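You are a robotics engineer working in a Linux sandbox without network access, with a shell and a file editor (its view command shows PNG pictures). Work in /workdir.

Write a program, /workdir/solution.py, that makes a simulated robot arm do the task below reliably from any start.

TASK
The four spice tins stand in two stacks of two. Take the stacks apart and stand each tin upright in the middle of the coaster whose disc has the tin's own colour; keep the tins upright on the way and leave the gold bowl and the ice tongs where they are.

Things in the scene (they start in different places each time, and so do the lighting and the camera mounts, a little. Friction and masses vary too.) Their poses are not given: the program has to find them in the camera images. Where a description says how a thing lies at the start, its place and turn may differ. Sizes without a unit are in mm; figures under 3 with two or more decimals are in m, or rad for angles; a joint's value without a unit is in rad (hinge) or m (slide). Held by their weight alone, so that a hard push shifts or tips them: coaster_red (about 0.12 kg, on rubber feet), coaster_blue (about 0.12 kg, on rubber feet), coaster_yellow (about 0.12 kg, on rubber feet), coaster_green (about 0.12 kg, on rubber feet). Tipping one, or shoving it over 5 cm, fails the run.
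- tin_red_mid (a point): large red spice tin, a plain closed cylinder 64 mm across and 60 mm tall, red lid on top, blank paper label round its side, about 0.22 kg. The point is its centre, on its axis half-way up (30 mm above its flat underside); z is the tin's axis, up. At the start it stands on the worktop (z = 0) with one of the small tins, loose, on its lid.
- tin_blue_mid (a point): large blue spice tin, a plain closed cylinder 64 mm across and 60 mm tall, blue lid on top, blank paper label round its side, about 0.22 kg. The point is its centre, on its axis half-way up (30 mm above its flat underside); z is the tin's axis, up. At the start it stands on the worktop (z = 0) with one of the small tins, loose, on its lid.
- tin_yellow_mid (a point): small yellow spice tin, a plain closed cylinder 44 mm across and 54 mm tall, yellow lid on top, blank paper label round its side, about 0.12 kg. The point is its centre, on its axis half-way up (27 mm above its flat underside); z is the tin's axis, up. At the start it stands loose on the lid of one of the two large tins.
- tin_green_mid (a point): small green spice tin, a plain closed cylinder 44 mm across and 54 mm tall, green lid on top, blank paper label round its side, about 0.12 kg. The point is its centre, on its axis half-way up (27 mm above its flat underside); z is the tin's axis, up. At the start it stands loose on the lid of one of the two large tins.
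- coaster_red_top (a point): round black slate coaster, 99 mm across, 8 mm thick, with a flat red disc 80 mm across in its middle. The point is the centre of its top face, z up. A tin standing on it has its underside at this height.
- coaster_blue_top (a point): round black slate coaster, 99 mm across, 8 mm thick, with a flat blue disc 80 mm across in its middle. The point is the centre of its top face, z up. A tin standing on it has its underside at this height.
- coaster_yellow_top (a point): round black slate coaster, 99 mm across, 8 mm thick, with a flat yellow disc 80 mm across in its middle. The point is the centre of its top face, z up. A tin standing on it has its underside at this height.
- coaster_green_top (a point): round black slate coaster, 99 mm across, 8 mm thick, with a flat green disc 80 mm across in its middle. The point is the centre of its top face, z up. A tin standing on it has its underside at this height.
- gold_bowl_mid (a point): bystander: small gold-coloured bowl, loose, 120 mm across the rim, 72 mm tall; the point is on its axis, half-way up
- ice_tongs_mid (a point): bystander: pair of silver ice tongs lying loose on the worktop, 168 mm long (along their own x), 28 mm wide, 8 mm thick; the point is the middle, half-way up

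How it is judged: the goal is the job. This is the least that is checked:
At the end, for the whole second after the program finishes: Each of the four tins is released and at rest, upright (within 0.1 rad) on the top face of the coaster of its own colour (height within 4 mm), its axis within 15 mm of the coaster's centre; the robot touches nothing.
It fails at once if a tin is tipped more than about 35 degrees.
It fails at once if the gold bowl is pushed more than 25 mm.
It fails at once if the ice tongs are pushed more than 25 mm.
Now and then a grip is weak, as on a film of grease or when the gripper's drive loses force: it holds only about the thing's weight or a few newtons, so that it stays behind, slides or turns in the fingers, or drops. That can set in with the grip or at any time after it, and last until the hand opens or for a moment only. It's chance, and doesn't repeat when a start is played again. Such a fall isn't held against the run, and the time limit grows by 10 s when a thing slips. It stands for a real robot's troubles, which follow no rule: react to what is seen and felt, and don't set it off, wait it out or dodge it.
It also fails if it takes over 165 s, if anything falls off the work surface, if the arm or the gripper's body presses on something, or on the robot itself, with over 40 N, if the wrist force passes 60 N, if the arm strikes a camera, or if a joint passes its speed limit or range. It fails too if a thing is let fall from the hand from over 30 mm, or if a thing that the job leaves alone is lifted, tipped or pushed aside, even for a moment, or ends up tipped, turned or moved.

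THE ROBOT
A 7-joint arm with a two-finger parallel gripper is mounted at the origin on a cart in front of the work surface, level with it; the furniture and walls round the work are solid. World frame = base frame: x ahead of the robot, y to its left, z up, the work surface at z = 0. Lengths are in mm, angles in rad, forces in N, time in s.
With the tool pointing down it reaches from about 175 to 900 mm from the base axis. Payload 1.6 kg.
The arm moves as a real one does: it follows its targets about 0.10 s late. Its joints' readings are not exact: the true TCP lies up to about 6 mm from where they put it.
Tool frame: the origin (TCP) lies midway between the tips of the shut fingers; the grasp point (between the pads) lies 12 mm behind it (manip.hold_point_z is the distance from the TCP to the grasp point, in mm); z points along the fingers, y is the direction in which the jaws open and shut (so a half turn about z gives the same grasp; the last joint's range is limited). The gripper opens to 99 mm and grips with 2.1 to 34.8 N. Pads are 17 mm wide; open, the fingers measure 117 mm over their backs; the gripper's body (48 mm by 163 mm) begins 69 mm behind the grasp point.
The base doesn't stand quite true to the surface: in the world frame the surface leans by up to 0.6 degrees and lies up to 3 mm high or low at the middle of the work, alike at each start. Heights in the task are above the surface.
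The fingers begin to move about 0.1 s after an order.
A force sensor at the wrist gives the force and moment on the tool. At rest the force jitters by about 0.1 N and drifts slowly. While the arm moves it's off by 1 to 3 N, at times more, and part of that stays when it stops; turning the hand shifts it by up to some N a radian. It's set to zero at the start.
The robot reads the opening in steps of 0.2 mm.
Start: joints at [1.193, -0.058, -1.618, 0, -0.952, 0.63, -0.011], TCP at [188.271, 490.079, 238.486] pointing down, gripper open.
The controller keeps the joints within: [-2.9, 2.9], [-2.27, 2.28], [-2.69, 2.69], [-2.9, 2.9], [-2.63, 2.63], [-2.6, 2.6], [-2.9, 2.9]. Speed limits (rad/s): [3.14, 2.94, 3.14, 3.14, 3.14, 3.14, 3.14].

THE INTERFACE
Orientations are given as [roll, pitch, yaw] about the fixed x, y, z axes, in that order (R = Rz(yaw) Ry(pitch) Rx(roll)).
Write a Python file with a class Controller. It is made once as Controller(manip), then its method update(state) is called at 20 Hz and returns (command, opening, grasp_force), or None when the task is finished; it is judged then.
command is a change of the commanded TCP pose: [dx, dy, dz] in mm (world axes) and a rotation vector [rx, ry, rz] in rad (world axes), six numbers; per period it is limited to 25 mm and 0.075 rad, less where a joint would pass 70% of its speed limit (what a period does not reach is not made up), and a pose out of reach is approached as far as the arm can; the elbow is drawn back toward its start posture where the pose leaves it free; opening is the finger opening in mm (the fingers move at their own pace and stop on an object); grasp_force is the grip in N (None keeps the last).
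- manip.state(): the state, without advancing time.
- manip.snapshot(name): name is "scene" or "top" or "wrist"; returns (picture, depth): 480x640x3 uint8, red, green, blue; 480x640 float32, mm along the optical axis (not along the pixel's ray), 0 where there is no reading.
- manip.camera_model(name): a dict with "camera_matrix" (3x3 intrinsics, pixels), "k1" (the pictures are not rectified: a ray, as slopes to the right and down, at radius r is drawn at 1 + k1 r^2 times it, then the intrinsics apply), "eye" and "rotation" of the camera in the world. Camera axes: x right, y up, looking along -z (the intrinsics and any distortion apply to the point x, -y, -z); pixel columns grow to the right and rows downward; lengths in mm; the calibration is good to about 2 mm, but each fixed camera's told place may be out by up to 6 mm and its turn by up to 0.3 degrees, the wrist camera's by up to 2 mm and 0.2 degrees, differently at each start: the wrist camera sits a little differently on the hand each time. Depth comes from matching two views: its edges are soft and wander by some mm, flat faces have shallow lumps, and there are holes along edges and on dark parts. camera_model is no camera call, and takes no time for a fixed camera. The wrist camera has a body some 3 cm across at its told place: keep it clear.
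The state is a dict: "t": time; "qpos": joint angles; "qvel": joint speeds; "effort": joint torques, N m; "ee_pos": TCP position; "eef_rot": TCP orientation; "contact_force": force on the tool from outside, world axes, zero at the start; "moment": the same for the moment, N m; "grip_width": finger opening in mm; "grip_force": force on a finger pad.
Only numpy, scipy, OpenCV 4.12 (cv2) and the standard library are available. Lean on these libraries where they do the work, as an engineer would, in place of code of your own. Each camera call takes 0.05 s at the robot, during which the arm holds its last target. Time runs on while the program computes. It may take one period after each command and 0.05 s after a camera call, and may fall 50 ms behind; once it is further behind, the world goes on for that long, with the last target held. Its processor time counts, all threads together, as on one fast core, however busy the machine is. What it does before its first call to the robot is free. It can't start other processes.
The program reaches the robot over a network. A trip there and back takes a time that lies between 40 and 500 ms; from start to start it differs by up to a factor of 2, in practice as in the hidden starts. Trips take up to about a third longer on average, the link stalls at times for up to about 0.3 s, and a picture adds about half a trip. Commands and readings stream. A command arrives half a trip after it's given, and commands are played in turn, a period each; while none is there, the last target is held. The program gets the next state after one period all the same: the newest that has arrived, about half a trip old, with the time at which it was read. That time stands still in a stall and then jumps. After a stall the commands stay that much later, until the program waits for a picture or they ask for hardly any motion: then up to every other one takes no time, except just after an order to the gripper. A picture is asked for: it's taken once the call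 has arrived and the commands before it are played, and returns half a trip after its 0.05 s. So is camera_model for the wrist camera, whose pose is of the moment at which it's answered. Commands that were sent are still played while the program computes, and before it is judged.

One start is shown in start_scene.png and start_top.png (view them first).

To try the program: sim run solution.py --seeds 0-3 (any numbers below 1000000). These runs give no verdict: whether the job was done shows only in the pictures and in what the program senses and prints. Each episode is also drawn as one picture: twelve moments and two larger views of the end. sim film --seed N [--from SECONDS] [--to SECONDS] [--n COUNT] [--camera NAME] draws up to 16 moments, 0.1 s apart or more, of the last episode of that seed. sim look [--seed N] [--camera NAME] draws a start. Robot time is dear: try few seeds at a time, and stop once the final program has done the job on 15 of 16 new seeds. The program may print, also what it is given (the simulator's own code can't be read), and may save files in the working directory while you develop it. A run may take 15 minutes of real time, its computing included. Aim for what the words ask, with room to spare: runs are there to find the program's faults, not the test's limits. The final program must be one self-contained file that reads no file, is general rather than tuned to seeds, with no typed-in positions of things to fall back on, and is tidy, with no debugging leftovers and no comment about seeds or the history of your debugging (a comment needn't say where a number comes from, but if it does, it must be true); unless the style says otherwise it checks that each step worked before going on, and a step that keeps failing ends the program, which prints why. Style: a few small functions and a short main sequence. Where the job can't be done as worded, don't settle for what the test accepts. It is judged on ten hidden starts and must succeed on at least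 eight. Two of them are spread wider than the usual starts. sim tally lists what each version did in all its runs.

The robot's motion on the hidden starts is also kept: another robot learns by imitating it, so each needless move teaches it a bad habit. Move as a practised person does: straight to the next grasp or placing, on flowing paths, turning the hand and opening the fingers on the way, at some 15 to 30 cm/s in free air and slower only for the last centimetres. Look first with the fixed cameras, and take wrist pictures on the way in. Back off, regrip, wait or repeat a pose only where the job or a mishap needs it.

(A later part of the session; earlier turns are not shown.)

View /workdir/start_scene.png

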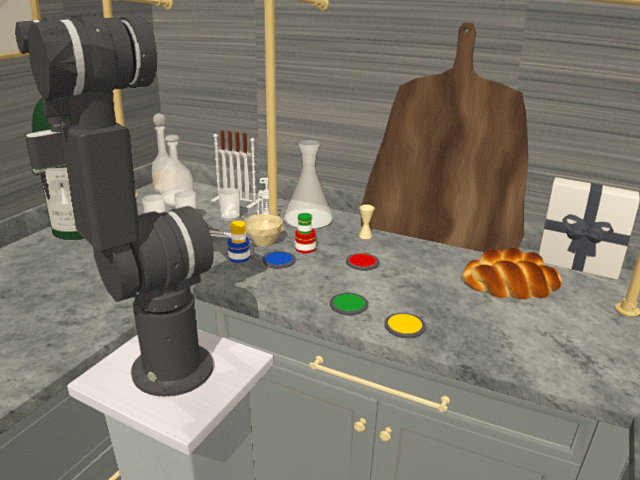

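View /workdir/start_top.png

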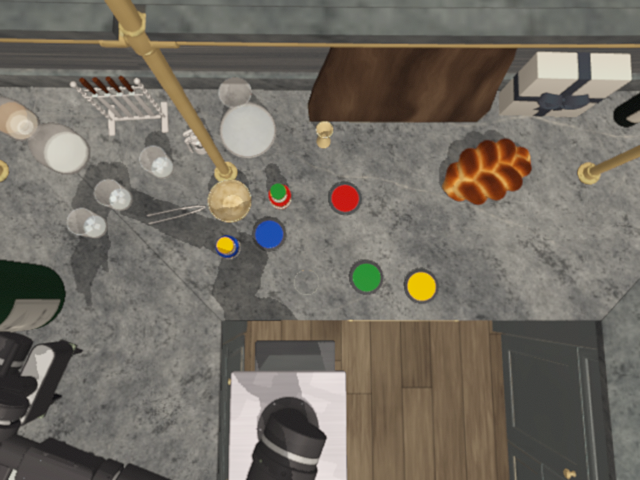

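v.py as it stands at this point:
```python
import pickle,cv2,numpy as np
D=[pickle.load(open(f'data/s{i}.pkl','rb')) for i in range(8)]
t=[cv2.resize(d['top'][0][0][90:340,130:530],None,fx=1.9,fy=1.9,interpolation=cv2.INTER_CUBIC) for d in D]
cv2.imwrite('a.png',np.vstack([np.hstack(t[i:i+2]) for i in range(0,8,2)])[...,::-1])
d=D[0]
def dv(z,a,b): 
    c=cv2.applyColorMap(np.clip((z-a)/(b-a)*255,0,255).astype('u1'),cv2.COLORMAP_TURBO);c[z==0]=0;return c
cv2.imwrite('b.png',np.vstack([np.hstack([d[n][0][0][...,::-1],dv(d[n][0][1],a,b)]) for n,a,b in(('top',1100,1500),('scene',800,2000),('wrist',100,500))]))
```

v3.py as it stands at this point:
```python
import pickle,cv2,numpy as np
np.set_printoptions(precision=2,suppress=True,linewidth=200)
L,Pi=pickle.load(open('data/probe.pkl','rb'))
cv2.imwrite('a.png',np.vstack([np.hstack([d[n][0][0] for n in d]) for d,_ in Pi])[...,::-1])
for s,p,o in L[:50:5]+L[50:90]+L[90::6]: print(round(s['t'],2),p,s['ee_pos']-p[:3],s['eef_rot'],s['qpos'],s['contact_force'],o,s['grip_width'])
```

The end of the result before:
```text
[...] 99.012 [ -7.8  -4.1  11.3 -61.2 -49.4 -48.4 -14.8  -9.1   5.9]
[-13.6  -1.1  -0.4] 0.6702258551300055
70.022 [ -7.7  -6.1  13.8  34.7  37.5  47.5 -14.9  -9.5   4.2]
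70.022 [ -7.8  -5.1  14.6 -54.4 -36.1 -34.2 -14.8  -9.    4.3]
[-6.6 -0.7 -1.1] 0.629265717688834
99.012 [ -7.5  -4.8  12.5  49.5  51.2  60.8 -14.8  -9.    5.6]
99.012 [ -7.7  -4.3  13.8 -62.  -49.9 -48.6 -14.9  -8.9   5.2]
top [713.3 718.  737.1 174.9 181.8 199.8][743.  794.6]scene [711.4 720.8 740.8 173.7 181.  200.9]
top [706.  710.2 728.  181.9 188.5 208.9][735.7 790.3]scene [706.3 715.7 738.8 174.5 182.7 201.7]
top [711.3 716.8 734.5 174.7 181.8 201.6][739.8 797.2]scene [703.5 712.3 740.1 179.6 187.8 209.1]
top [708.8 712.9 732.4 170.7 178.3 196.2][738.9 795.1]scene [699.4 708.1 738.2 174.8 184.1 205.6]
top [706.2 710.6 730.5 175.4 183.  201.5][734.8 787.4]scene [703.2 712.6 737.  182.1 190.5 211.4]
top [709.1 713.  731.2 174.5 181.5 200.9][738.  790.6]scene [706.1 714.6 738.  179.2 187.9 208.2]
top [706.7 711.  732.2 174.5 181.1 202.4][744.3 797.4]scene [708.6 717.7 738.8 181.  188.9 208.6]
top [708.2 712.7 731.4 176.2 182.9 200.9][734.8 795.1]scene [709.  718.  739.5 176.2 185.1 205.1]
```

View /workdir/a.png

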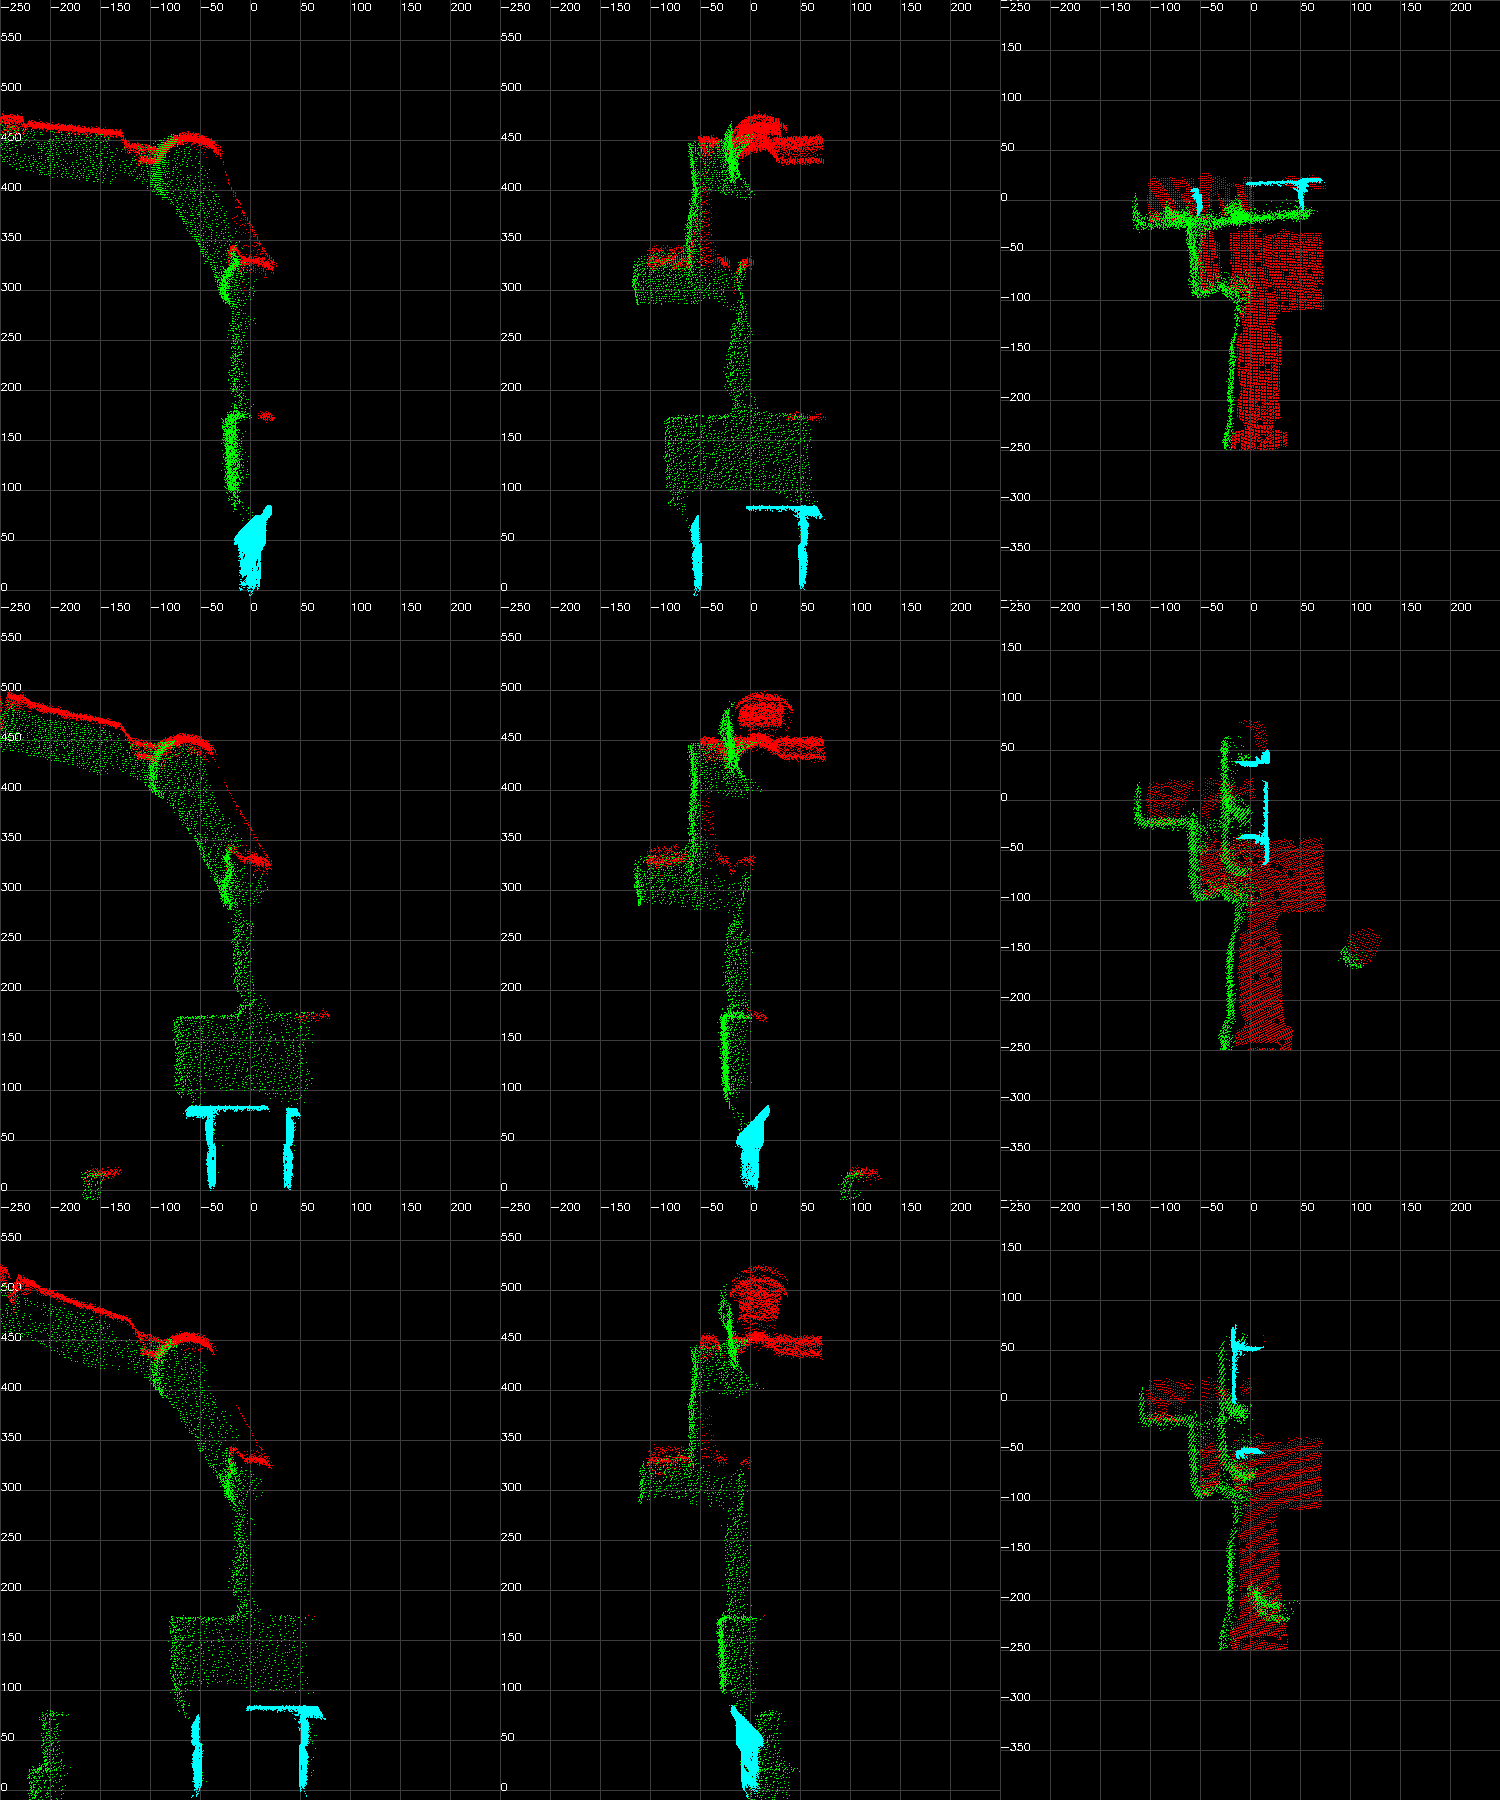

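```bash
cd /workdir; cat > solution.py <<'E'
"""Unstack four spice tins and stand each on the coaster of its own colour.

The top camera gives the layout and a map of what is in the way; a wrist picture
on the way in corrects each grasp and each placing. The hand always points down,
so a pose is (x, y, z, yaw). Units are mm, rad, N and s.
"""
from dataclasses import dataclass
from itertools import permutations, product

import cv2
import numpy as np
from scipy.interpolate import BSpline
from scipy.ndimage import uniform_filter1d
from scipy.optimize import least_squares
from scipy.spatial.transform import Rotation

cv2.setNumThreads(1)

LARGE, SMALL = (32.0, 60.0), (22.0, 54.0)  # radius, height
SIZES = {"red": LARGE, "blue": LARGE, "yellow": SMALL, "green": SMALL}
HUES = {"red": (0, 8), "blue": (110, 14), "yellow": (26, 10), "green": (63, 18)}  # middle, spread
DISC_RADIUS, COASTER_HEIGHT = 40.0, 8.0

PERIOD = 0.05
FREE, NEAR = (280.0, 800.0), (130.0, 400.0)  # speed, acceleration
POSE_SCALE = np.array([1, 1, 1, 220.0])      # a radian of turn counts as this much travel
MAX_TWIST = 2.6                              # of the last joint
GRIP_FORCE = 20.0
GRIP_DEPTH = 34.0                            # fingertips below the lid
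FINGER_GAP = 12.0                            # between an open finger and the tin
HOVER = 25.0                                 # gap left where the wrist picture is taken
LIFT = 60.0                                  # rise with which a path leaves a tin's place
MARGIN = 28.0                                # room wanted round the hand
BUMP_FORCE = 10.0
ATTEMPTS = 4

# The robot as upright columns (x, y, radius, underside above the TCP). HAND turns
# with the yaw (body, camera); WRIST has its x pointing away from the base.
HAND = [(0, y, 28, 72) for y in (-60, -30, 0, 30, 60)] + [(-82, -11, 22, 128), (-50, -11, 22, 128)]
WRIST = [(0, y, 30, 280) for y in (0, -45, -90)] + [(-70, y, 45, 380) for y in (-30, 40)]


class Mishap(Exception):
    """A step went wrong and may be tried again."""


class Failure(Exception):
    """The job cannot be finished."""


@dataclass(eq=False)
class Tin:
    colour: str
    radius: float
    height: float
    lid: np.ndarray      # centre of the lid
    coaster: np.ndarray  # centre of the top of its coaster

    @property
    def opening(self):
        return 2 * (self.radius + FINGER_GAP)

    def stands_on(self, other):
        return apart(self.lid, other.lid) < other.radius and self.lid[2] > other.lid[2]


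def apart(a, b):
    """Horizontal distance."""
    return np.hypot(a[..., 0] - b[..., 0], a[..., 1] - b[..., 1])


def raised(point, dz):
    return point + dz * np.eye(len(point))[2]


def matrix(rpy):
    return Rotation.from_euler("xyz", rpy).as_matrix()


# ---------------------------------------------------------------- seeing

@dataclass
class View:
    hsv: np.ndarray
    points: np.ndarray  # world position of each pixel, NaN without depth
    eye: np.ndarray
    focal: float


class Camera:
    def __init__(self, manip, name):
        self.manip, self.name = manip, name
        model = manip.camera_model(name)
        self.eye, self.turn = model["eye"], matrix(model["rotation"])
        if name == "wrist":  # keep its pose in the tool frame
            state = manip.state()
            to_tool = matrix(state["eef_rot"]).T
            self.eye, self.turn = to_tool @ (self.eye - state["ee_pos"]), to_tool @ self.turn
        self.focal = model["camera_matrix"][0, 0]
        right, down = cv2.initInverseRectificationMap(
            model["camera_matrix"], np.array([model["k1"], 0, 0, 0]), np.eye(3), np.eye(3),
            (640, 480), cv2.CV_32FC1)
        self.rays = np.dstack([right, -down, -np.ones_like(right)])

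    def look(self):
        picture, depth = self.manip.snapshot(self.name)
        eye, turn = self.eye, self.turn
        if self.name == "wrist":
            state = self.manip.state()
            tool = matrix(state["eef_rot"])
            eye, turn = state["ee_pos"] + tool @ eye, tool @ turn
        depth = cv2.medianBlur(depth, 5)
        depth[depth == 0] = np.nan
        points = cv2.transform(self.rays * depth[..., None], np.c_[turn, eye])
        return View(cv2.cvtColor(picture, cv2.COLOR_RGB2HSV), points, eye, self.focal)


def colour_mask(hsv, colour):
    hue, spread = HUES[colour]
    near_hue = abs((np.arange(256) - hue + 90) % 180 - 90) <= spread
    return near_hue[hsv[..., 0]] & (hsv[..., 1] > 85) & (hsv[..., 2] > 30)


def fit_disc(points, view, radius):
    """Fit a roughly level disc to the top of a patch: (centre, share of it seen), or None."""
    mean = points.mean(0, dtype=float)
    pixel = np.linalg.norm(mean - view.eye) / view.focal
    points, eye = points - mean, view.eye - mean
    design = np.c_[points[:, :2], np.ones(len(points))]
    plane = np.array([0, 0, np.percentile(points[:, 2], 70)])
    for _ in range(4):
        flat = abs(design @ plane - points[:, 2]) < 1.5 + 2 * pixel
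        if flat.sum() < 20:
            return None
        plane = np.linalg.lstsq(design[flat], points[flat, 2], rcond=None)[0]
    normal, rays = np.r_[-plane[:2], 1], points[flat] - eye
    face = eye + rays * ((plane[2] - eye @ normal) / (rays @ normal))[:, None]
    rim = cv2.convexHull(face[:, :2].astype(np.float32))[:, 0]
    middle, extent = cv2.minEnclosingCircle(rim)
    guess = middle + 0.3 * (middle - rim.mean(0))  # on the hollow side of a partial rim
    fit = least_squares(lambda centre: apart(rim, centre) - radius, guess, loss="cauchy")
    if (np.hypot(*plane[:2]) > 0.5 or not 0.75 < extent / radius < 1.25
            or np.median(abs(fit.fun)) > 1 + pixel):
        return None
    return mean + [*fit.x, plane @ [*fit.x, 1]], cv2.contourArea(rim) / (np.pi * radius ** 2)


def find_disc(view, colour, radius, heights, near=None, within=np.inf):
    """Centre of the fullest disc of this colour and size between two heights, or None."""
    z = view.points[..., 2]
    mask = colour_mask(view.hsv, colour) & (z > heights[0]) & (z < heights[1])
    _, labels, stats, _ = cv2.connectedComponentsWithStats(mask.astype(np.uint8))
    points, labels = view.points[mask], labels[mask]
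    best, best_share = None, 0.3
    for label in 1 + np.flatnonzero(stats[1:, cv2.CC_STAT_AREA] > 60):
        centre, share = fit_disc(points[labels == label], view, radius) or (None, 0)
        if share > best_share and (near is None or apart(centre, near) < within):
            best, best_share = centre, share
    return best


def survey(view):
    """The four tins, each with its coaster, from a view of the two stacks."""
    stack = LARGE[1] + SMALL[1]
    lids = {c: find_disc(view, c, SMALL[0], (stack - 25, stack + 25)) for c in ("yellow", "green")}
    coasters = {c: find_disc(view, c, DISC_RADIUS, (-15, 30)) for c in SIZES}
    for kind, found in (("tin", lids), ("coaster", coasters)):
        for colour, centre in found.items():
            if centre is None:
                raise Mishap(f"the {colour} {kind} is not to be seen")
    red, blue = (view.points[colour_mask(view.hsv, c)] for c in ("red", "blue"))
    by_redness = sorted(lids.values(),
                        key=lambda lid: (apart(red, lid) < 42).sum() - (apart(blue, lid) < 42).sum())
    lids["blue"], lids["red"] = (raised(lid, -SMALL[1]) for lid in by_redness)
    return [Tin(c, *SIZES[c], lids[c], coasters[c]) for c in SIZES]


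# ---------------------------------------------------------------- planning

class Obstacles:
    """For each of a range of heights, a map of the distance to anything taller, tins excepted."""
    CELL, SHAPE, LEVELS = 4.0, (250, 400), np.arange(20, 320, 10)

    def __init__(self, view, tins, tcp):
        self.origin = np.array([0.0, -800.0])
        z = view.points[..., 2]
        surface = np.median(z[abs(z) < 20])
        points = view.points[(z > surface + self.LEVELS[0]) & (z < 680)]
        keep = abs(points[:, :2] @ [-tcp[1], tcp[0]]) > 115 * np.hypot(*tcp[:2])  # not the arm
        rays = points - view.eye
        for tin, part in product(tins, (0, 0.5, 1)):
            along = (tin.lid[2] - part * tin.height - view.eye[2]) / rays[:, 2:]
            keep &= apart(view.eye + along * rays, tin.lid) > tin.radius + 12
        tops = np.zeros(self.SHAPE, np.float32)
        np.maximum.at(tops, self.cell(points[keep]), points[keep, 2] - surface)
        self.distance = self.CELL * np.array(
            [cv2.distanceTransform(np.uint8(tops < level), cv2.DIST_L2, 5) for level in self.LEVELS])

    def cell(self, points):
        index = ((points[..., :2] - self.origin) / self.CELL).astype(int)
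        return tuple(index[..., axis].clip(0, self.SHAPE[axis] - 1) for axis in (0, 1))

    def room(self, points):
        """Horizontal distance to anything that reaches to within MARGIN below the points."""
        level = np.searchsorted(self.LEVELS[1:], points[..., 2] - MARGIN)
        return self.distance[(level, *self.cell(points))]


def place_columns(poses, angles, columns):
    """Underside centres (..., column, 3) and radii of columns carried along the poses."""
    x, y, radius, z = np.array(columns, float).T
    cos, sin = np.cos(angles)[..., None], np.sin(angles)[..., None]
    offsets = np.stack(np.broadcast_arrays(cos * x - sin * y, sin * x + cos * y, z), -1)
    return poses[..., None, :3] + offsets, radius


def clearance(paths, columns, obstacles, tins):
    """Least gap (path, column) between each of the hand's columns and everything else."""
    centres, radius = place_columns(paths, paths[..., 3], columns)
    gap = obstacles.room(centres) - radius
    for tin in tins:
        to_tin = np.maximum(apart(centres, tin.lid) - tin.radius - radius,
                            2 * (centres[..., 2] - tin.lid[2]))
        to_tin[apart(paths, tin.lid) < 14] = np.inf  # straddled on purpose
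        gap = np.minimum(gap, to_tin)
    return gap.min(1)


def rate_paths(paths, tin, holding, obstacles, tins):
    """For each path, the cost of its close shaves in mm of travel, and its least gap."""
    columns = HAND + [(0, side * (tin.opening / 2 + 4), 11, 0) for side in (-1, 1)]
    if holding:
        tins = [other for other in tins if other is not tin]
        columns.append((0, 0, tin.radius, GRIP_DEPTH - tin.height))
    wrist, radius = place_columns(paths, np.arctan2(paths[..., 1], paths[..., 0]), WRIST)
    gaps = np.c_[clearance(paths, columns, obstacles, tins), (obstacles.room(wrist) - radius).min(1)]
    cost = (np.maximum(MARGIN - gaps, 0) ** 3).sum(1) / 15
    if holding:  # rather carry a tin past other things than over them
        below = clearance(paths, [(0, 0, tin.radius, -300)], obstacles, tins)[:, 0]
        cost += 2 * np.clip(10 - below, 0, 30)
    return cost, gaps.min(1)


def curve(controls, samples):
    """Points of the quadratic spline that rounds off a polygon of poses (..., corner, 4)."""
    count = np.shape(controls)[-2]
    knots = np.r_[0, 0, np.linspace(0, 1, count - 1), 1, 1]
    return BSpline(knots, np.eye(count), 2)(np.linspace(0, 1, samples)) @ controls


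def arch(start, end, lift, height, bulges):
    """Polygon of a path that rises from start, bows sideways and comes down at end."""
    up, over = raised(start, max(lift, height - start[2])), raised(end, max(20, height - end[2]))
    side = np.array([start[1] - end[1], end[0] - start[0], 0, 0]) / max(apart(start, end), 100)
    between = [up + (over - up) * part + side * bulge for part, bulge in zip((0.3, 0.7), bulges)]
    return [start, raised(start, lift / 20), up, *between, over, end]


def plan_path(start, goal, descent, lift, rate):
    """A short, clear path to `descent` above the goal point, with the yaw that suits it there."""
    untwisted = np.arctan2(goal[1], goal[0]) - np.pi
    yaws = start[3] + 0.2 * np.arange(-18, 19)
    goals = np.array([[*goal, yaw] for yaw in yaws if abs(yaw - untwisted) < MAX_TWIST])
    turning = 25 * abs(goals[:, 3] - start[3])
    best_goals = np.argsort(rate(goals[:, None])[0] + turning)[:4]
    options = list(product(best_goals, (0, 130, 165, 200), product((0, -45, 45, -110, 110), repeat=2)))
    controls = np.array([arch(start, raised(goals[i], descent), lift, *shape) for i, *shape in options])
    paths = curve(controls, 36)
    cost, gap = rate(np.concatenate([paths, raised_ends(paths, -descent)], 1))
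    cost += np.linalg.norm(np.diff(paths * POSE_SCALE, axis=1), axis=2).sum(1)
    best = np.argmin(cost)
    if gap[best] < -3:
        raise Failure(f"there is no clear way to {goal.round()}")
    return curve(controls[best], 200)


def raised_ends(paths, dz):
    return paths[:, -1:] + [0, 0, dz, 0]


def pace(path, speed, acceleration):
    """One pose a period along the path, from rest to rest, easing off in the bends."""
    steps = np.diff(path * POSE_SCALE, axis=0)
    ds = np.linalg.norm(steps, axis=1) + 1e-9
    bend = np.linalg.norm(np.diff(steps / ds[:, None], axis=0), axis=1) / ds[1:] + 1e-9
    cap = np.r_[0, np.minimum(speed ** 2, 1.5 * acceleration / bend), 0]
    gain = 2 * acceleration * np.r_[0, np.cumsum(ds)]
    v = np.sqrt(np.minimum(np.minimum.accumulate(cap - gain) + gain,
                           np.minimum.accumulate((cap + gain)[::-1])[::-1] - gain).clip(1e-9))
    times = np.r_[0, np.cumsum(2 * ds / (v[1:] + v[:-1]))]
    ticks = np.arange(0, times[-1] + 2 * PERIOD, PERIOD)
    poses = np.column_stack([np.interp(ticks, times, axis) for axis in path.T])
    return uniform_filter1d(poses, 3, axis=0, mode="nearest")


def best_order(tins, start):
    """The order with the least empty-handed travel that takes upper tins before lower ones."""
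    def travel(order):
        if any(later.stands_on(tin) for i, tin in enumerate(order) for later in order[i + 1:]):
            return np.inf
        return sum(apart(at, tin.lid) for at, tin in zip([start] + [t.coaster for t in order], order))
    return min(permutations(tins), key=travel)


# ---------------------------------------------------------------- acting

class Controller:
    """The steps are generators that yield the next commanded pose once a period."""

    def __init__(self, manip):
        self.state = manip.state()
        self.cameras = {name: Camera(manip, name) for name in ("wrist", "top", "scene")}
        self.pose = np.r_[self.state["ee_pos"], self.state["eef_rot"][2] % -(2 * np.pi)]
        self.step = np.zeros(4)
        self.opening = self.state["grip_width"]
        self.tins, self.obstacles, self.aligned = [], None, False
        self.job = self.main()

    def update(self, state):
        self.state = state
        try:
            pose = next(self.job)
        except StopIteration:
            return None
        except Failure as failure:
            print(f"Stopped: {failure}.")
            return None
        self.step, self.pose = pose - self.pose, pose
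        return [*self.step[:3], 0, 0, self.step[3]], self.opening, GRIP_FORCE

    def main(self):
        self.look_round()
        for tin in best_order(self.tins, self.pose):
            for _ in range(ATTEMPTS):
                try:
                    yield from self.reach(tin)
                    yield from self.grasp(tin)
                    yield from self.carry(tin)
                    yield from self.set_down(tin)
                    yield from self.release(tin)
                    break
                except Mishap as mishap:
                    print(f"The {tin.colour} tin: {mishap}.")
                    yield from self.find_again(tin)
            else:
                raise Failure(f"{ATTEMPTS} attempts at the {tin.colour} tin went wrong")
        yield from self.rise(LIFT)
        print("All four tins stand on their coasters.")

    def look_round(self):
        for name in ("top", "top", "scene"):
            view = self.cameras[name].look()
            try:
                self.tins = survey(view)
                self.obstacles = Obstacles(view, self.tins, self.pose)
                return
            except Mishap as mishap:
                print(f"The {name} camera: {mishap}.")
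        raise Failure("the tins and coasters were not all found")

    def reach(self, tin):
        """Swing to just above the tin and measure its lid from there."""
        path = self.plan(tin, raised(tin.lid, -GRIP_DEPTH), GRIP_DEPTH + HOVER, holding=False)
        for pose in pace(path, *FREE):
            if apart(pose, path[0]) > 30:
                self.opening = tin.opening
            yield pose
        lid = self.find_lid(self.cameras["wrist"].look(), tin, tin.lid, 20)
        if lid is None:
            raise Mishap("its lid is not where it was expected")
        if not self.aligned:
            self.align(lid - tin.lid)
        tin.lid = lid

    def align(self, shift):
        """Take the fixed camera's mounting error out of everything it reported."""
        for tin in self.tins:
            tin.lid, tin.coaster = tin.lid + shift, tin.coaster + shift
        self.obstacles.origin += shift[:2]
        self.aligned = True

    def grasp(self, tin):
        self.opening = tin.opening
        if (yield from self.lower(raised(tin.lid, -GRIP_DEPTH), BUMP_FORCE)):
            raise Mishap("the fingers met something on the way down")
        self.opening = 0
        yield from self.wait(lambda: self.holds(tin) and self.state["grip_force"] > 0.6 * GRIP_FORCE, 1.2)
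        if not self.holds(tin):
            raise Mishap("the fingers did not close on it")

    def carry(self, tin):
        path = self.plan(tin, raised(tin.coaster, tin.height - GRIP_DEPTH), HOVER, holding=True)
        for pose in pace(path, *FREE):
            self.check_hold(tin)
            yield pose

    def set_down(self, tin):
        """See how the tin sits in the hand and where the coaster is, then lower until it bears."""
        view = self.cameras["wrist"].look()
        coaster = find_disc(view, tin.colour, DISC_RADIUS, tin.coaster[2] + [-12, 12], tin.coaster, 30)
        if coaster is not None:
            tin.coaster = coaster
        yield self.pose
        self.check_hold(tin)
        as_gripped = raised(self.pose[:3], GRIP_DEPTH)
        lid = self.find_lid(view, tin, as_gripped, GRIP_DEPTH)
        goal = self.pose[:3] + raised(tin.coaster, tin.height - 0.5) - (as_gripped if lid is None else lid)
        hanging = self.upward_force()
        if (yield from self.lower(goal, 4.0)):
            return
        def bears():
            return self.upward_force() > hanging + 1.0
        yield from self.wait(bears, 0.15)
        while not bears() and self.pose[2] > goal[2] - 5:
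            yield raised(self.pose, -0.4)

    def release(self, tin):
        """Let go, and check the result while the fingers finish opening."""
        self.opening = tin.opening
        yield from self.wait(lambda: self.state["grip_width"] > 2 * tin.radius + 3, 1.5)
        lid = self.find_lid(self.cameras["wrist"].look(), tin, raised(tin.coaster, tin.height), 10)
        if lid is None or apart(lid, tin.coaster) > 7 or abs(lid[2] - tin.coaster[2] - tin.height) > 4:
            raise Mishap("it does not stand in the middle of its coaster")
        tin.lid = lid

    def find_again(self, tin):
        """Brake, open the hand, rise for a wider view and find where the tin has got to."""
        self.opening = tin.opening
        while np.linalg.norm(self.step * POSE_SCALE) > 2:
            yield self.pose + 0.6 * self.step
        yield from self.wait(lambda: self.state["grip_width"] > tin.opening - 10, 1.0)
        yield from self.rise(max(170 - self.pose[2], 5))
        for camera in self.cameras.values():
            lid = find_disc(camera.look(), tin.colour, tin.radius, (tin.height - 15, 150))
            if lid is not None:
                tin.lid = lid
                return
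        raise Failure(f"the {tin.colour} tin is nowhere to be seen standing upright")

    def plan(self, tin, goal, descent, holding):
        among_tins = self.pose[2] < LARGE[1] + SMALL[1] + HOVER
        return plan_path(self.pose, goal, descent, LIFT if among_tins else 0,
                         lambda paths: rate_paths(paths, tin, holding, self.obstacles, self.tins))

    def lower(self, goal, force_limit):
        """Line up over the goal while going down to it. True if stopped early by a contact."""
        end, free = np.r_[goal, self.pose[3]], self.upward_force()
        drop = self.pose[2] - end[2]
        path = curve([self.pose, raised(end, 0.8 * drop), raised(end, 0.5 * drop), end], 60)
        for pose in pace(path, *NEAR):
            if self.upward_force() > free + force_limit:
                yield np.r_[self.pose[:2], self.state["ee_pos"][2], self.pose[3]]
                return True
            yield pose
        return False

    def rise(self, dz):
        yield from pace(np.linspace(self.pose, raised(self.pose, dz), 40), *FREE)

    def wait(self, done, timeout):
        for _ in range(round(timeout / PERIOD)):
            if done():
                return
            yield self.pose

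    @staticmethod
    def find_lid(view, tin, near, leeway):
        return find_disc(view, tin.colour, tin.radius, near[2] + [-leeway, leeway], near, 40)

    def upward_force(self):
        return self.state["contact_force"][2]

    def holds(self, tin):
        return abs(self.state["grip_width"] - 2 * tin.radius) < 4

    def check_hold(self, tin):
        if not self.holds(tin):
            raise Mishap("it slipped out of the fingers")
E
sed -i 's/tin.coaster\[2\] + \[-12, 12\]/(tin.coaster[2] - 12, tin.coaster[2] + 12)/; s/near\[2\] + \[-leeway, leeway\]/(near[2] - leeway, near[2] + leeway)/' solution.py
cat > off.py <<'E'
import pickle,time,sys,numpy as np,cv2
from solution import *
np.set_printoptions(precision=1,suppress=True,linewidth=200)
class M:
    def __init__(s,d,st=None): s.d=d;s.st=st or dict(ee_pos=np.array([188.09,489.69,238.03]),eef_rot=np.array([3.1415,-.00107,-1.9376]),grip_width=99)
    def state(s):return s.st
    def snapshot(s,n):return s.d[n][0]
    def camera_model(s,n):return s.d[n][1]
if __name__=='__main__':
  ims=[]
  for i in range(8):
    t=time.process_time();c=Controller(M(pickle.load(open(f'data/s{i}.pkl','rb'))));t1=time.process_time();c.look_round();print(i,'cpu',round(t1-t,3),round(time.process_time()-t1,3))
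    H=(c.obstacles.distance==0).sum(0);I=cv2.resize(cv2.applyColorMap((H*8).astype('u1'),cv2.COLORMAP_TURBO),None,fx=2,fy=2,interpolation=0)
    px=lambda p:(int((p[1]+800)/2),int(p[0]/2))
    try: print('  scene',[ (a.lid-b.lid) for a,b in zip(survey(c.cameras['scene'].look()),c.tins)])
    except Mishap as e: print('  scene',e)
    for tin in best_order(c.tins,c.pose):
      cv2.circle(I,px(tin.lid),int(tin.radius/2),(255,255,255));cv2.circle(I,px(tin.coaster),25,(200,200,200))
      print('  ',tin.colour,tin.lid,tin.coaster,end=' ')
      for hold,g,d in((0,raised(tin.lid,-34),59),(1,raised(tin.coaster,tin.height-34),25)):
        t=time.process_time();p=c.plan(tin,g,d,hold);t=time.process_time()-t;q=pace(p,*FREE);c.pose=np.r_[g,p[-1,3]]
        print('| cpu %.3f T %.1f zmax %.0f dyaw %.1f gap %.0f'%(t,len(q)/20,p[:,2].max(),p[-1,3]-p[0,3],rate_paths(np.r_[p,[c.pose]][None],tin,hold,c.obstacles,c.tins)[1][0]),end=' ')
        for a in q:cv2.circle(I,px(a),1,(0,0,255) if hold else (0,255,0))
      tin.lid=raised(tin.coaster,tin.height);print()
    ims.append(I[::-1,::-1][50:420,50:700])
  cv2.imwrite('a.png',np.vstack([np.hstack(ims[i:i+2]) for i in range(0,8,2)]))
  L,Pi=pickle.load(open('data/probe.pkl','rb'))
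  for d,s in Pi[:2]:
    t=time.process_time();v=Camera(M(d,s),'wrist').look()
    print([find_disc(v,k,22,(90,140)) for k in('green','yellow')],[find_disc(v,k,40,(-4,20)) for k in('red','blue')],time.process_time()-t)
E
python3 off.py
```

View /workdir/a.png

```text
The top camera: the yellow tin is not to be seen.
The top camera: the yellow tin is not to be seen.
The scene camera: the yellow tin is not to be seen.
Traceback (most recent call last):
  File "/workdir/off.py", line 12, in <module>
    t=time.process_time();c=Controller(M(pickle.load(open(f'data/s{i}.pkl','rb'))));t1=time.process_time();c.look_round();print(i,'cpu',round(t1-t,3),round(time.process_time()-t1,3))
                                                                                                           ~~~~~~~~~~~~^^
  File "/workdir/solution.py", line 359, in look_round
    raise Failure("the tins and coasters were not all found")
solution.Failure: the tins and coasters were not all found
```

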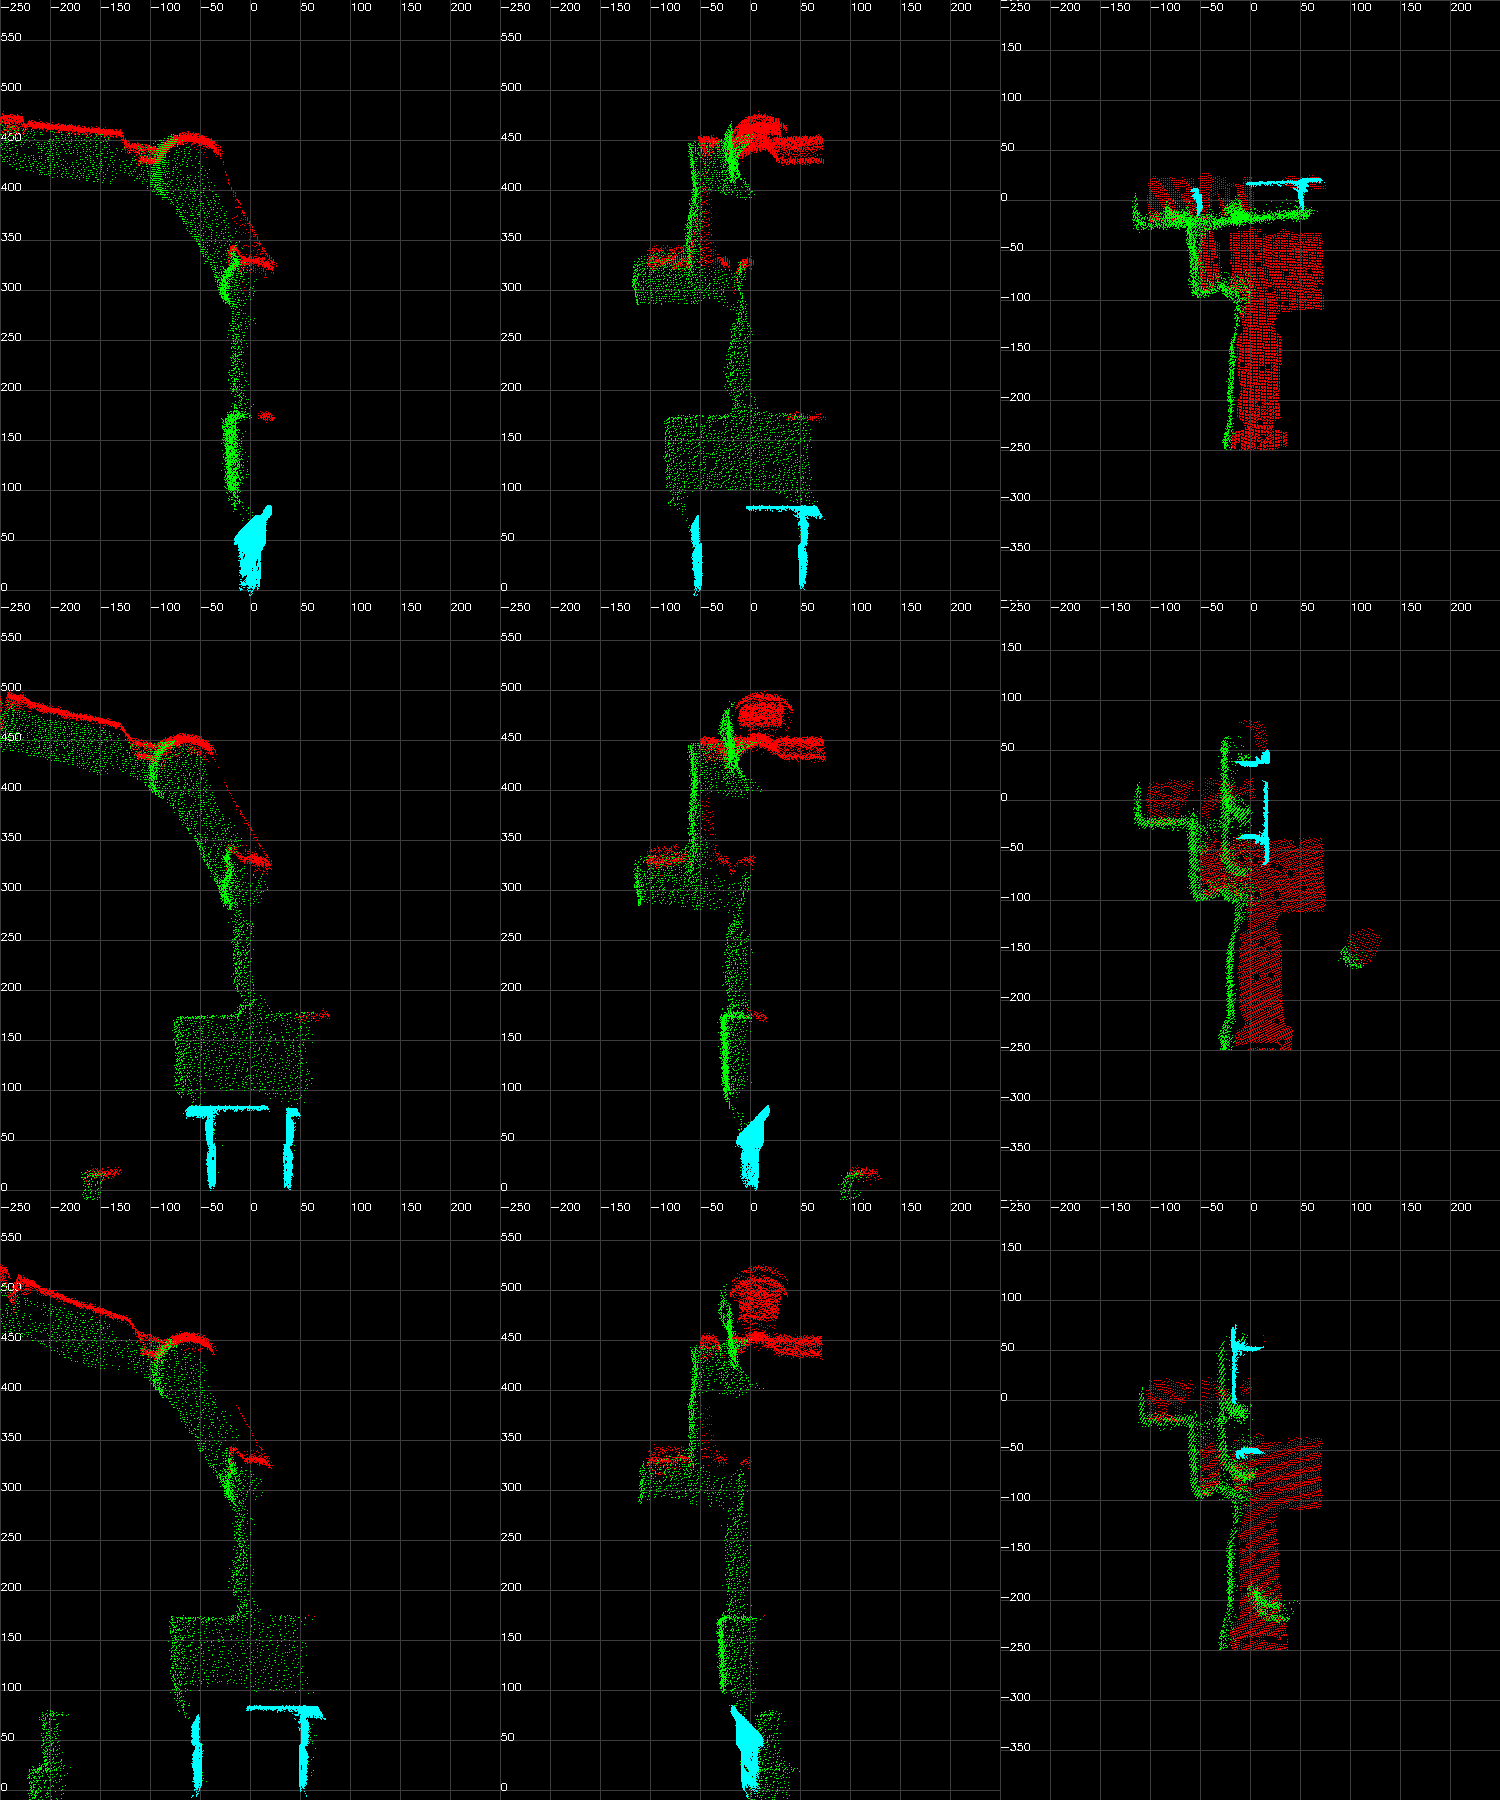

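```bash
cd /workdir; python3 - <<'E'
s=open('solution.py').read()
a=s.index('        right, down = cv2.initInv');b=s.index('    def look(self)')
s=s[:a]+'''        pixels = np.mgrid[:640, :480].T.reshape(-1, 1, 2).astype(np.float32)
        slopes = cv2.undistortPoints(pixels, model["camera_matrix"], np.array([model["k1"], 0, 0, 0]))
        right, down = slopes.reshape(480, 640, 2).transpose(2, 0, 1)
        self.rays = np.dstack([right, -down, -np.ones_like(right)])

'''+s[b:]
open('solution.py','w').write(s)
E
python3 off.py
```

```text
The top camera: the yellow tin is not to be seen.
The top camera: the yellow tin is not to be seen.
The scene camera: the yellow tin is not to be seen.
Traceback (most recent call last):
  File "/workdir/off.py", line 12, in <module>
    t=time.process_time();c=Controller(M(pickle.load(open(f'data/s{i}.pkl','rb'))));t1=time.process_time();c.look_round();print(i,'cpu',round(t1-t,3),round(time.process_time()-t1,3))
                                                                                                           ~~~~~~~~~~~~^^
  File "/workdir/solution.py", line 359, in look_round
    raise Failure("the tins and coasters were not all found")
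solution.Failure: the tins and coasters were not all found
```

```bash
cd /workdir; cat > t.py <<'E'
from off import *
c=Controller(M(pickle.load(open('data/s0.pkl','rb'))));v=c.cameras['top'].look()
print(v.points.dtype,v.points[243,244],v.hsv[243,244])
print(np.nan_to_num(v.points[230:258,232:262,2],nan=-1).astype(int));print(colour_mask(v.hsv,'yellow')[230:258,232:262]*1)
E
python3 t.py
```

```text
float32 [514.9 138.3 116.5] [ 25 212 255]
[[ -1  -1  -1  -1  -1  -1  -1   0  -1   0   0   0   0   0   0   3   3   3   3   2   2   2   2   2   2   1   1   0   1   1]
 [  0   0  -1  -1  -1   0   0   0   0   0   0   0   2   4   4   4   4   3   3   3   3   3   3   3   3   2   1   1   1   1]
 [  0   0  -1  -1  -1   0   0   0   1   1   2   4   4   5   5   5   5   5   5   4   3   3   3   3   3   2   2   1   1   1]
 [  0   0   0   0   0   0   0   1   4   6   9  10  13  13  13  12  10   7   7   7   6   4   3   3   3   3   3   3   2   1]
 [  0   0   0   0   0   1   4   8  15  21  25  43  43  43  40  36  33  29  19  12   7   7   5   3   3   3   2   2   1   1]
 [  0   0   0   0   3   6  15  23  98  98  98  83  81  74  73  70  61  51  43  31  19  11   7   5   3   3   3   2   2   1]
 [  0   0   1   4   6  17  97 112 112 112 111 111 105 105 101  94  82  70  61  50  36  28  14   6   4   4   3   2   2   2]
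 [  0   1   3   4  17  96 113 114 114 114 114 114 113 112 112 107 102  91  78  62  56  38  28  14   6   4   3   3   2   2]
 [  0   1   3  11  93 113 114 114 113 113 115 114 114 114 114 113 111 101  91  77  61  56  40  28  14   8   4   3   2   1]
 [  0   1   5  22 104 113 113 113 113 113 114 115 115 115 115 114 113 109  99  84  70  60  56  37  24  12   6   3   2   2]
 [  0   2  10  36 105 113 113 113 113 113 115 115 115 115 115 114 114 112 105  91  80  64  56  55  37  17   9   5   4   3]
 [  0   1  12  35 104 112 114 113 114 116 116 116 116 116 115 115 114 113 107  98  79  66  60  56  54  36  12   7   4   3]
 [  2   5  12  35 103 113 115 115 115 116 116 116 116 116 115 115 114 113 108  98  80  69  61  56  56  47  20   9   6   3]
 [  2   4  11  33  89 110 114 114 115 116 116 116 116 116 116 115 114 112 108  98  79  68  62  58  58  55  46  11   6   3]
 [  2   3   9  31  74 105 112 114 114 116 116 116 116 116 116 115 115 112 105  98  77  67  62  60  60  58  51  19   8   5]
 [  2   3   8  22  54  91 105 113 114 115 116 117 116 115 115 115 114 112 101  90  75  67  61  59  59  59  56  48  10   4]
 [  1   2   5  16  42  76 100 106 113 114 116 116 115 114 114 114 112 107  97  81  70  66  61  59  59  58  55  48   9   5]
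 [  1   2   4  15  35  56  78 100 107 111 113 114 114 114 114 112 110 100  89  76  66  64  61  59  59  58  54  44   8   6]
 [  1   2   4  10  30  44  67  78  99 105 109 111 113 112 111 109  99  94  80  69  65  63  59  58  58  57  53  39   8   5]
 [  1   1   3   7  17  36  56  68  78  92  99 106 108 108 105  98  94  80  72  65  64  63  59  58  58  54  48  15   6   5]
 [  1   1   2   4  13  29  43  58  68  76  83  92  96  97  96  86  79  72  66  64  63  62  59  58  56  53  42  12   5   3]
 [  1   0   1   3   7  17  36  49  62  67  70  75  80  80  79  74  69  66  64  63  62  60  58  54  52  44  14   9   5   3]
 [  0   0   0   2   4  12  27  42  55  62  63  68  69  69  68  67  65  64  63  63  61  59  58  55  50  41  10   6   4   3]
 [  1   0   0   1   3   7  17  36  45  54  58  62  63  63  63  63  63  63  62  62  60  58  53  52  41  13   8   3   3   3]
 [  1   0   0   1   1   4   9  20  36  48  53  57  60  61  62  62  62  62  61  60  57  52  50  40  25   9   7   3   2   2]
 [  2   1   1   0   1   2   3  12  24  36  47  53  56  57  58  59  60  60  59  56  50  46  37  27  10   8   6   3   2   2]
 [  2   0   0   0   0   1   3   4  13  24  36  47  52  53  56  57  58  57  52  49  40  35  26  13   8   6   4   2   2   2]
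 [  2   1   0   0   0   0   2   3   6  12  23  33  43  47  51  51  51  51  46  39  32  24  13   9   7   3   3   2   2   2]]
[[0 0 0 0 0 0 0 0 0 0 0 0 0 0 0 0 0 0 0 0 0 0 0 0 0 0 0 0 0 0]
 [0 0 0 0 0 0 0 0 0 0 0 0 0 0 0 0 0 0 0 0 0 0 0 0 0 0 0 0 0 0]
 [0 0 0 0 0 0 0 0 0 0 0 0 0 0 0 0 0 0 0 0 0 0 0 0 0 0 0 0 0 0]
 [0 0 0 0 0 0 0 0 0 0 0 0 0 0 0 0 0 0 0 0 0 0 0 0 0 0 0 0 0 0]
 [0 0 0 0 0 0 0 0 0 1 1 1 1 1 1 0 0 0 0 0 0 0 0 0 0 0 0 0 0 0]
 [0 0 0 0 0 0 0 1 1 1 1 1 1 1 1 1 1 0 0 0 0 0 0 0 0 0 0 0 0 0]
 [0 0 0 0 0 0 1 1 1 1 1 1 1 1 1 1 1 1 0 0 0 0 0 0 0 0 0 0 0 0]
 [0 0 0 0 0 1 1 1 1 1 1 1 1 1 1 1 1 1 1 1 0 0 0 0 0 0 0 0 0 0]
 [0 0 0 0 1 1 1 1 1 1 1 1 1 1 1 1 1 1 1 1 0 0 0 0 0 0 0 0 0 0]
 [0 0 0 0 1 1 1 1 1 1 1 1 1 1 1 1 1 1 1 1 1 0 0 0 0 0 0 0 0 0]
 [0 0 0 1 1 1 1 1 1 1 1 1 1 1 1 1 1 1 1 1 1 0 0 0 0 0 0 0 0 0]
 [0 0 0 1 1 1 1 1 1 1 1 1 1 1 1 1 1 1 1 1 1 0 0 0 0 0 0 0 0 0]
 [0 0 0 1 1 1 1 1 1 1 1 1 1 1 1 1 1 1 1 1 1 1 0 0 0 0 0 0 0 0]
 [0 0 0 1 1 1 1 1 1 1 1 1 1 1 1 1 1 1 1 1 1 1 0 0 0 0 0 0 0 0]
 [0 0 0 0 1 1 1 1 1 1 1 1 1 1 1 1 1 1 1 1 1 1 0 0 0 0 0 0 0 0]
 [0 0 0 0 1 1 1 1 1 1 1 1 1 1 1 1 1 1 1 1 1 1 0 0 0 0 0 0 0 0]
 [0 0 0 0 1 1 1 1 1 1 1 1 1 1 1 1 1 1 1 1 1 0 0 0 0 0 0 0 0 0]
 [0 0 0 0 0 1 1 1 1 1 1 1 1 1 1 1 1 1 1 1 0 0 0 0 0 0 0 0 0 0]
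 [0 0 0 0 0 0 1 1 1 1 1 1 1 1 1 1 1 1 1 1 0 0 0 0 0 0 0 0 0 0]
 [0 0 0 0 0 0 0 1 1 1 1 1 1 1 1 1 1 1 1 0 0 0 0 0 0 0 0 0 0 0]
 [0 0 0 0 0 0 0 0 1 1 1 1 1 1 1 1 1 1 0 1 0 0 0 0 0 0 0 0 0 0]
 [0 0 0 0 0 0 0 0 0 0 0 1 1 1 1 1 0 0 0 0 0 0 0 0 0 0 0 0 0 0]
 [0 0 0 0 0 0 0 0 0 0 0 0 0 0 0 0 0 0 0 0 0 0 0 0 0 0 0 0 0 0]
 [0 0 0 0 0 0 0 0 0 0 0 0 0 0 0 0 0 0 0 0 0 0 0 0 0 0 0 0 0 0]
 [0 0 0 0 0 0 0 0 0 0 0 0 0 0 0 0 0 0 0 0 0 0 0 0 0 0 0 0 0 0]
 [0 0 0 0 0 0 0 0 0 0 0 0 0 0 0 0 0 0 0 0 0 0 0 0 0 0 0 0 0 0]
 [0 0 0 0 0 0 0 0 0 0 0 0 0 0 0 0 0 0 0 0 0 0 0 0 0 0 0 0 0 0]
 [0 0 0 0 0 0 0 0 0 0 0 0 0 0 0 0 0 0 0 0 0 0 0 0 0 0 0 0 0 0]]
```

```bash
cd /workdir; cat > t.py <<'E'
from off import *
import solution
src=open('solution.py').read().replace("    if (np.hypot(*plane[:2]) > 0.5","    print(mean,len(points),flat.sum(),plane,extent,middle,fit.x,fit.fun)\n    if (np.hypot(*plane[:2]) > 0.5")
exec(src,solution.__dict__)
c=Controller(M(pickle.load(open('data/s0.pkl','rb'))));v=c.cameras['top'].look()
print(np.__version__,solution.find_disc(v,'yellow',22,(89,139)))
E
python3 t.py
```

```text
[ 719.8 -881.6  114.3] 123 38 [-0.1  0.   9.1] 15.026432991027832 (4.266642093658447, -5.55950403213501) [  8.6 -15.1] [-12.8  -5.4  -0.2   3.5   2.8  -0.   -2.2]
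[517.7 140.4 110.1] 197 143 [0. 0. 4.] 19.184764862060547 (-0.010839700698852539, 1.232380986213684) [1.  4.6] [-6.6 -5.3 -6.3 -7.8 -9.  -9.7 -9.9 -9.5 -7.4 -5.3 -1.7 -0.7 -0.   0.5  0.2 -0.1 -1.6 -2.8 -5.3]
2.3.5 None
```

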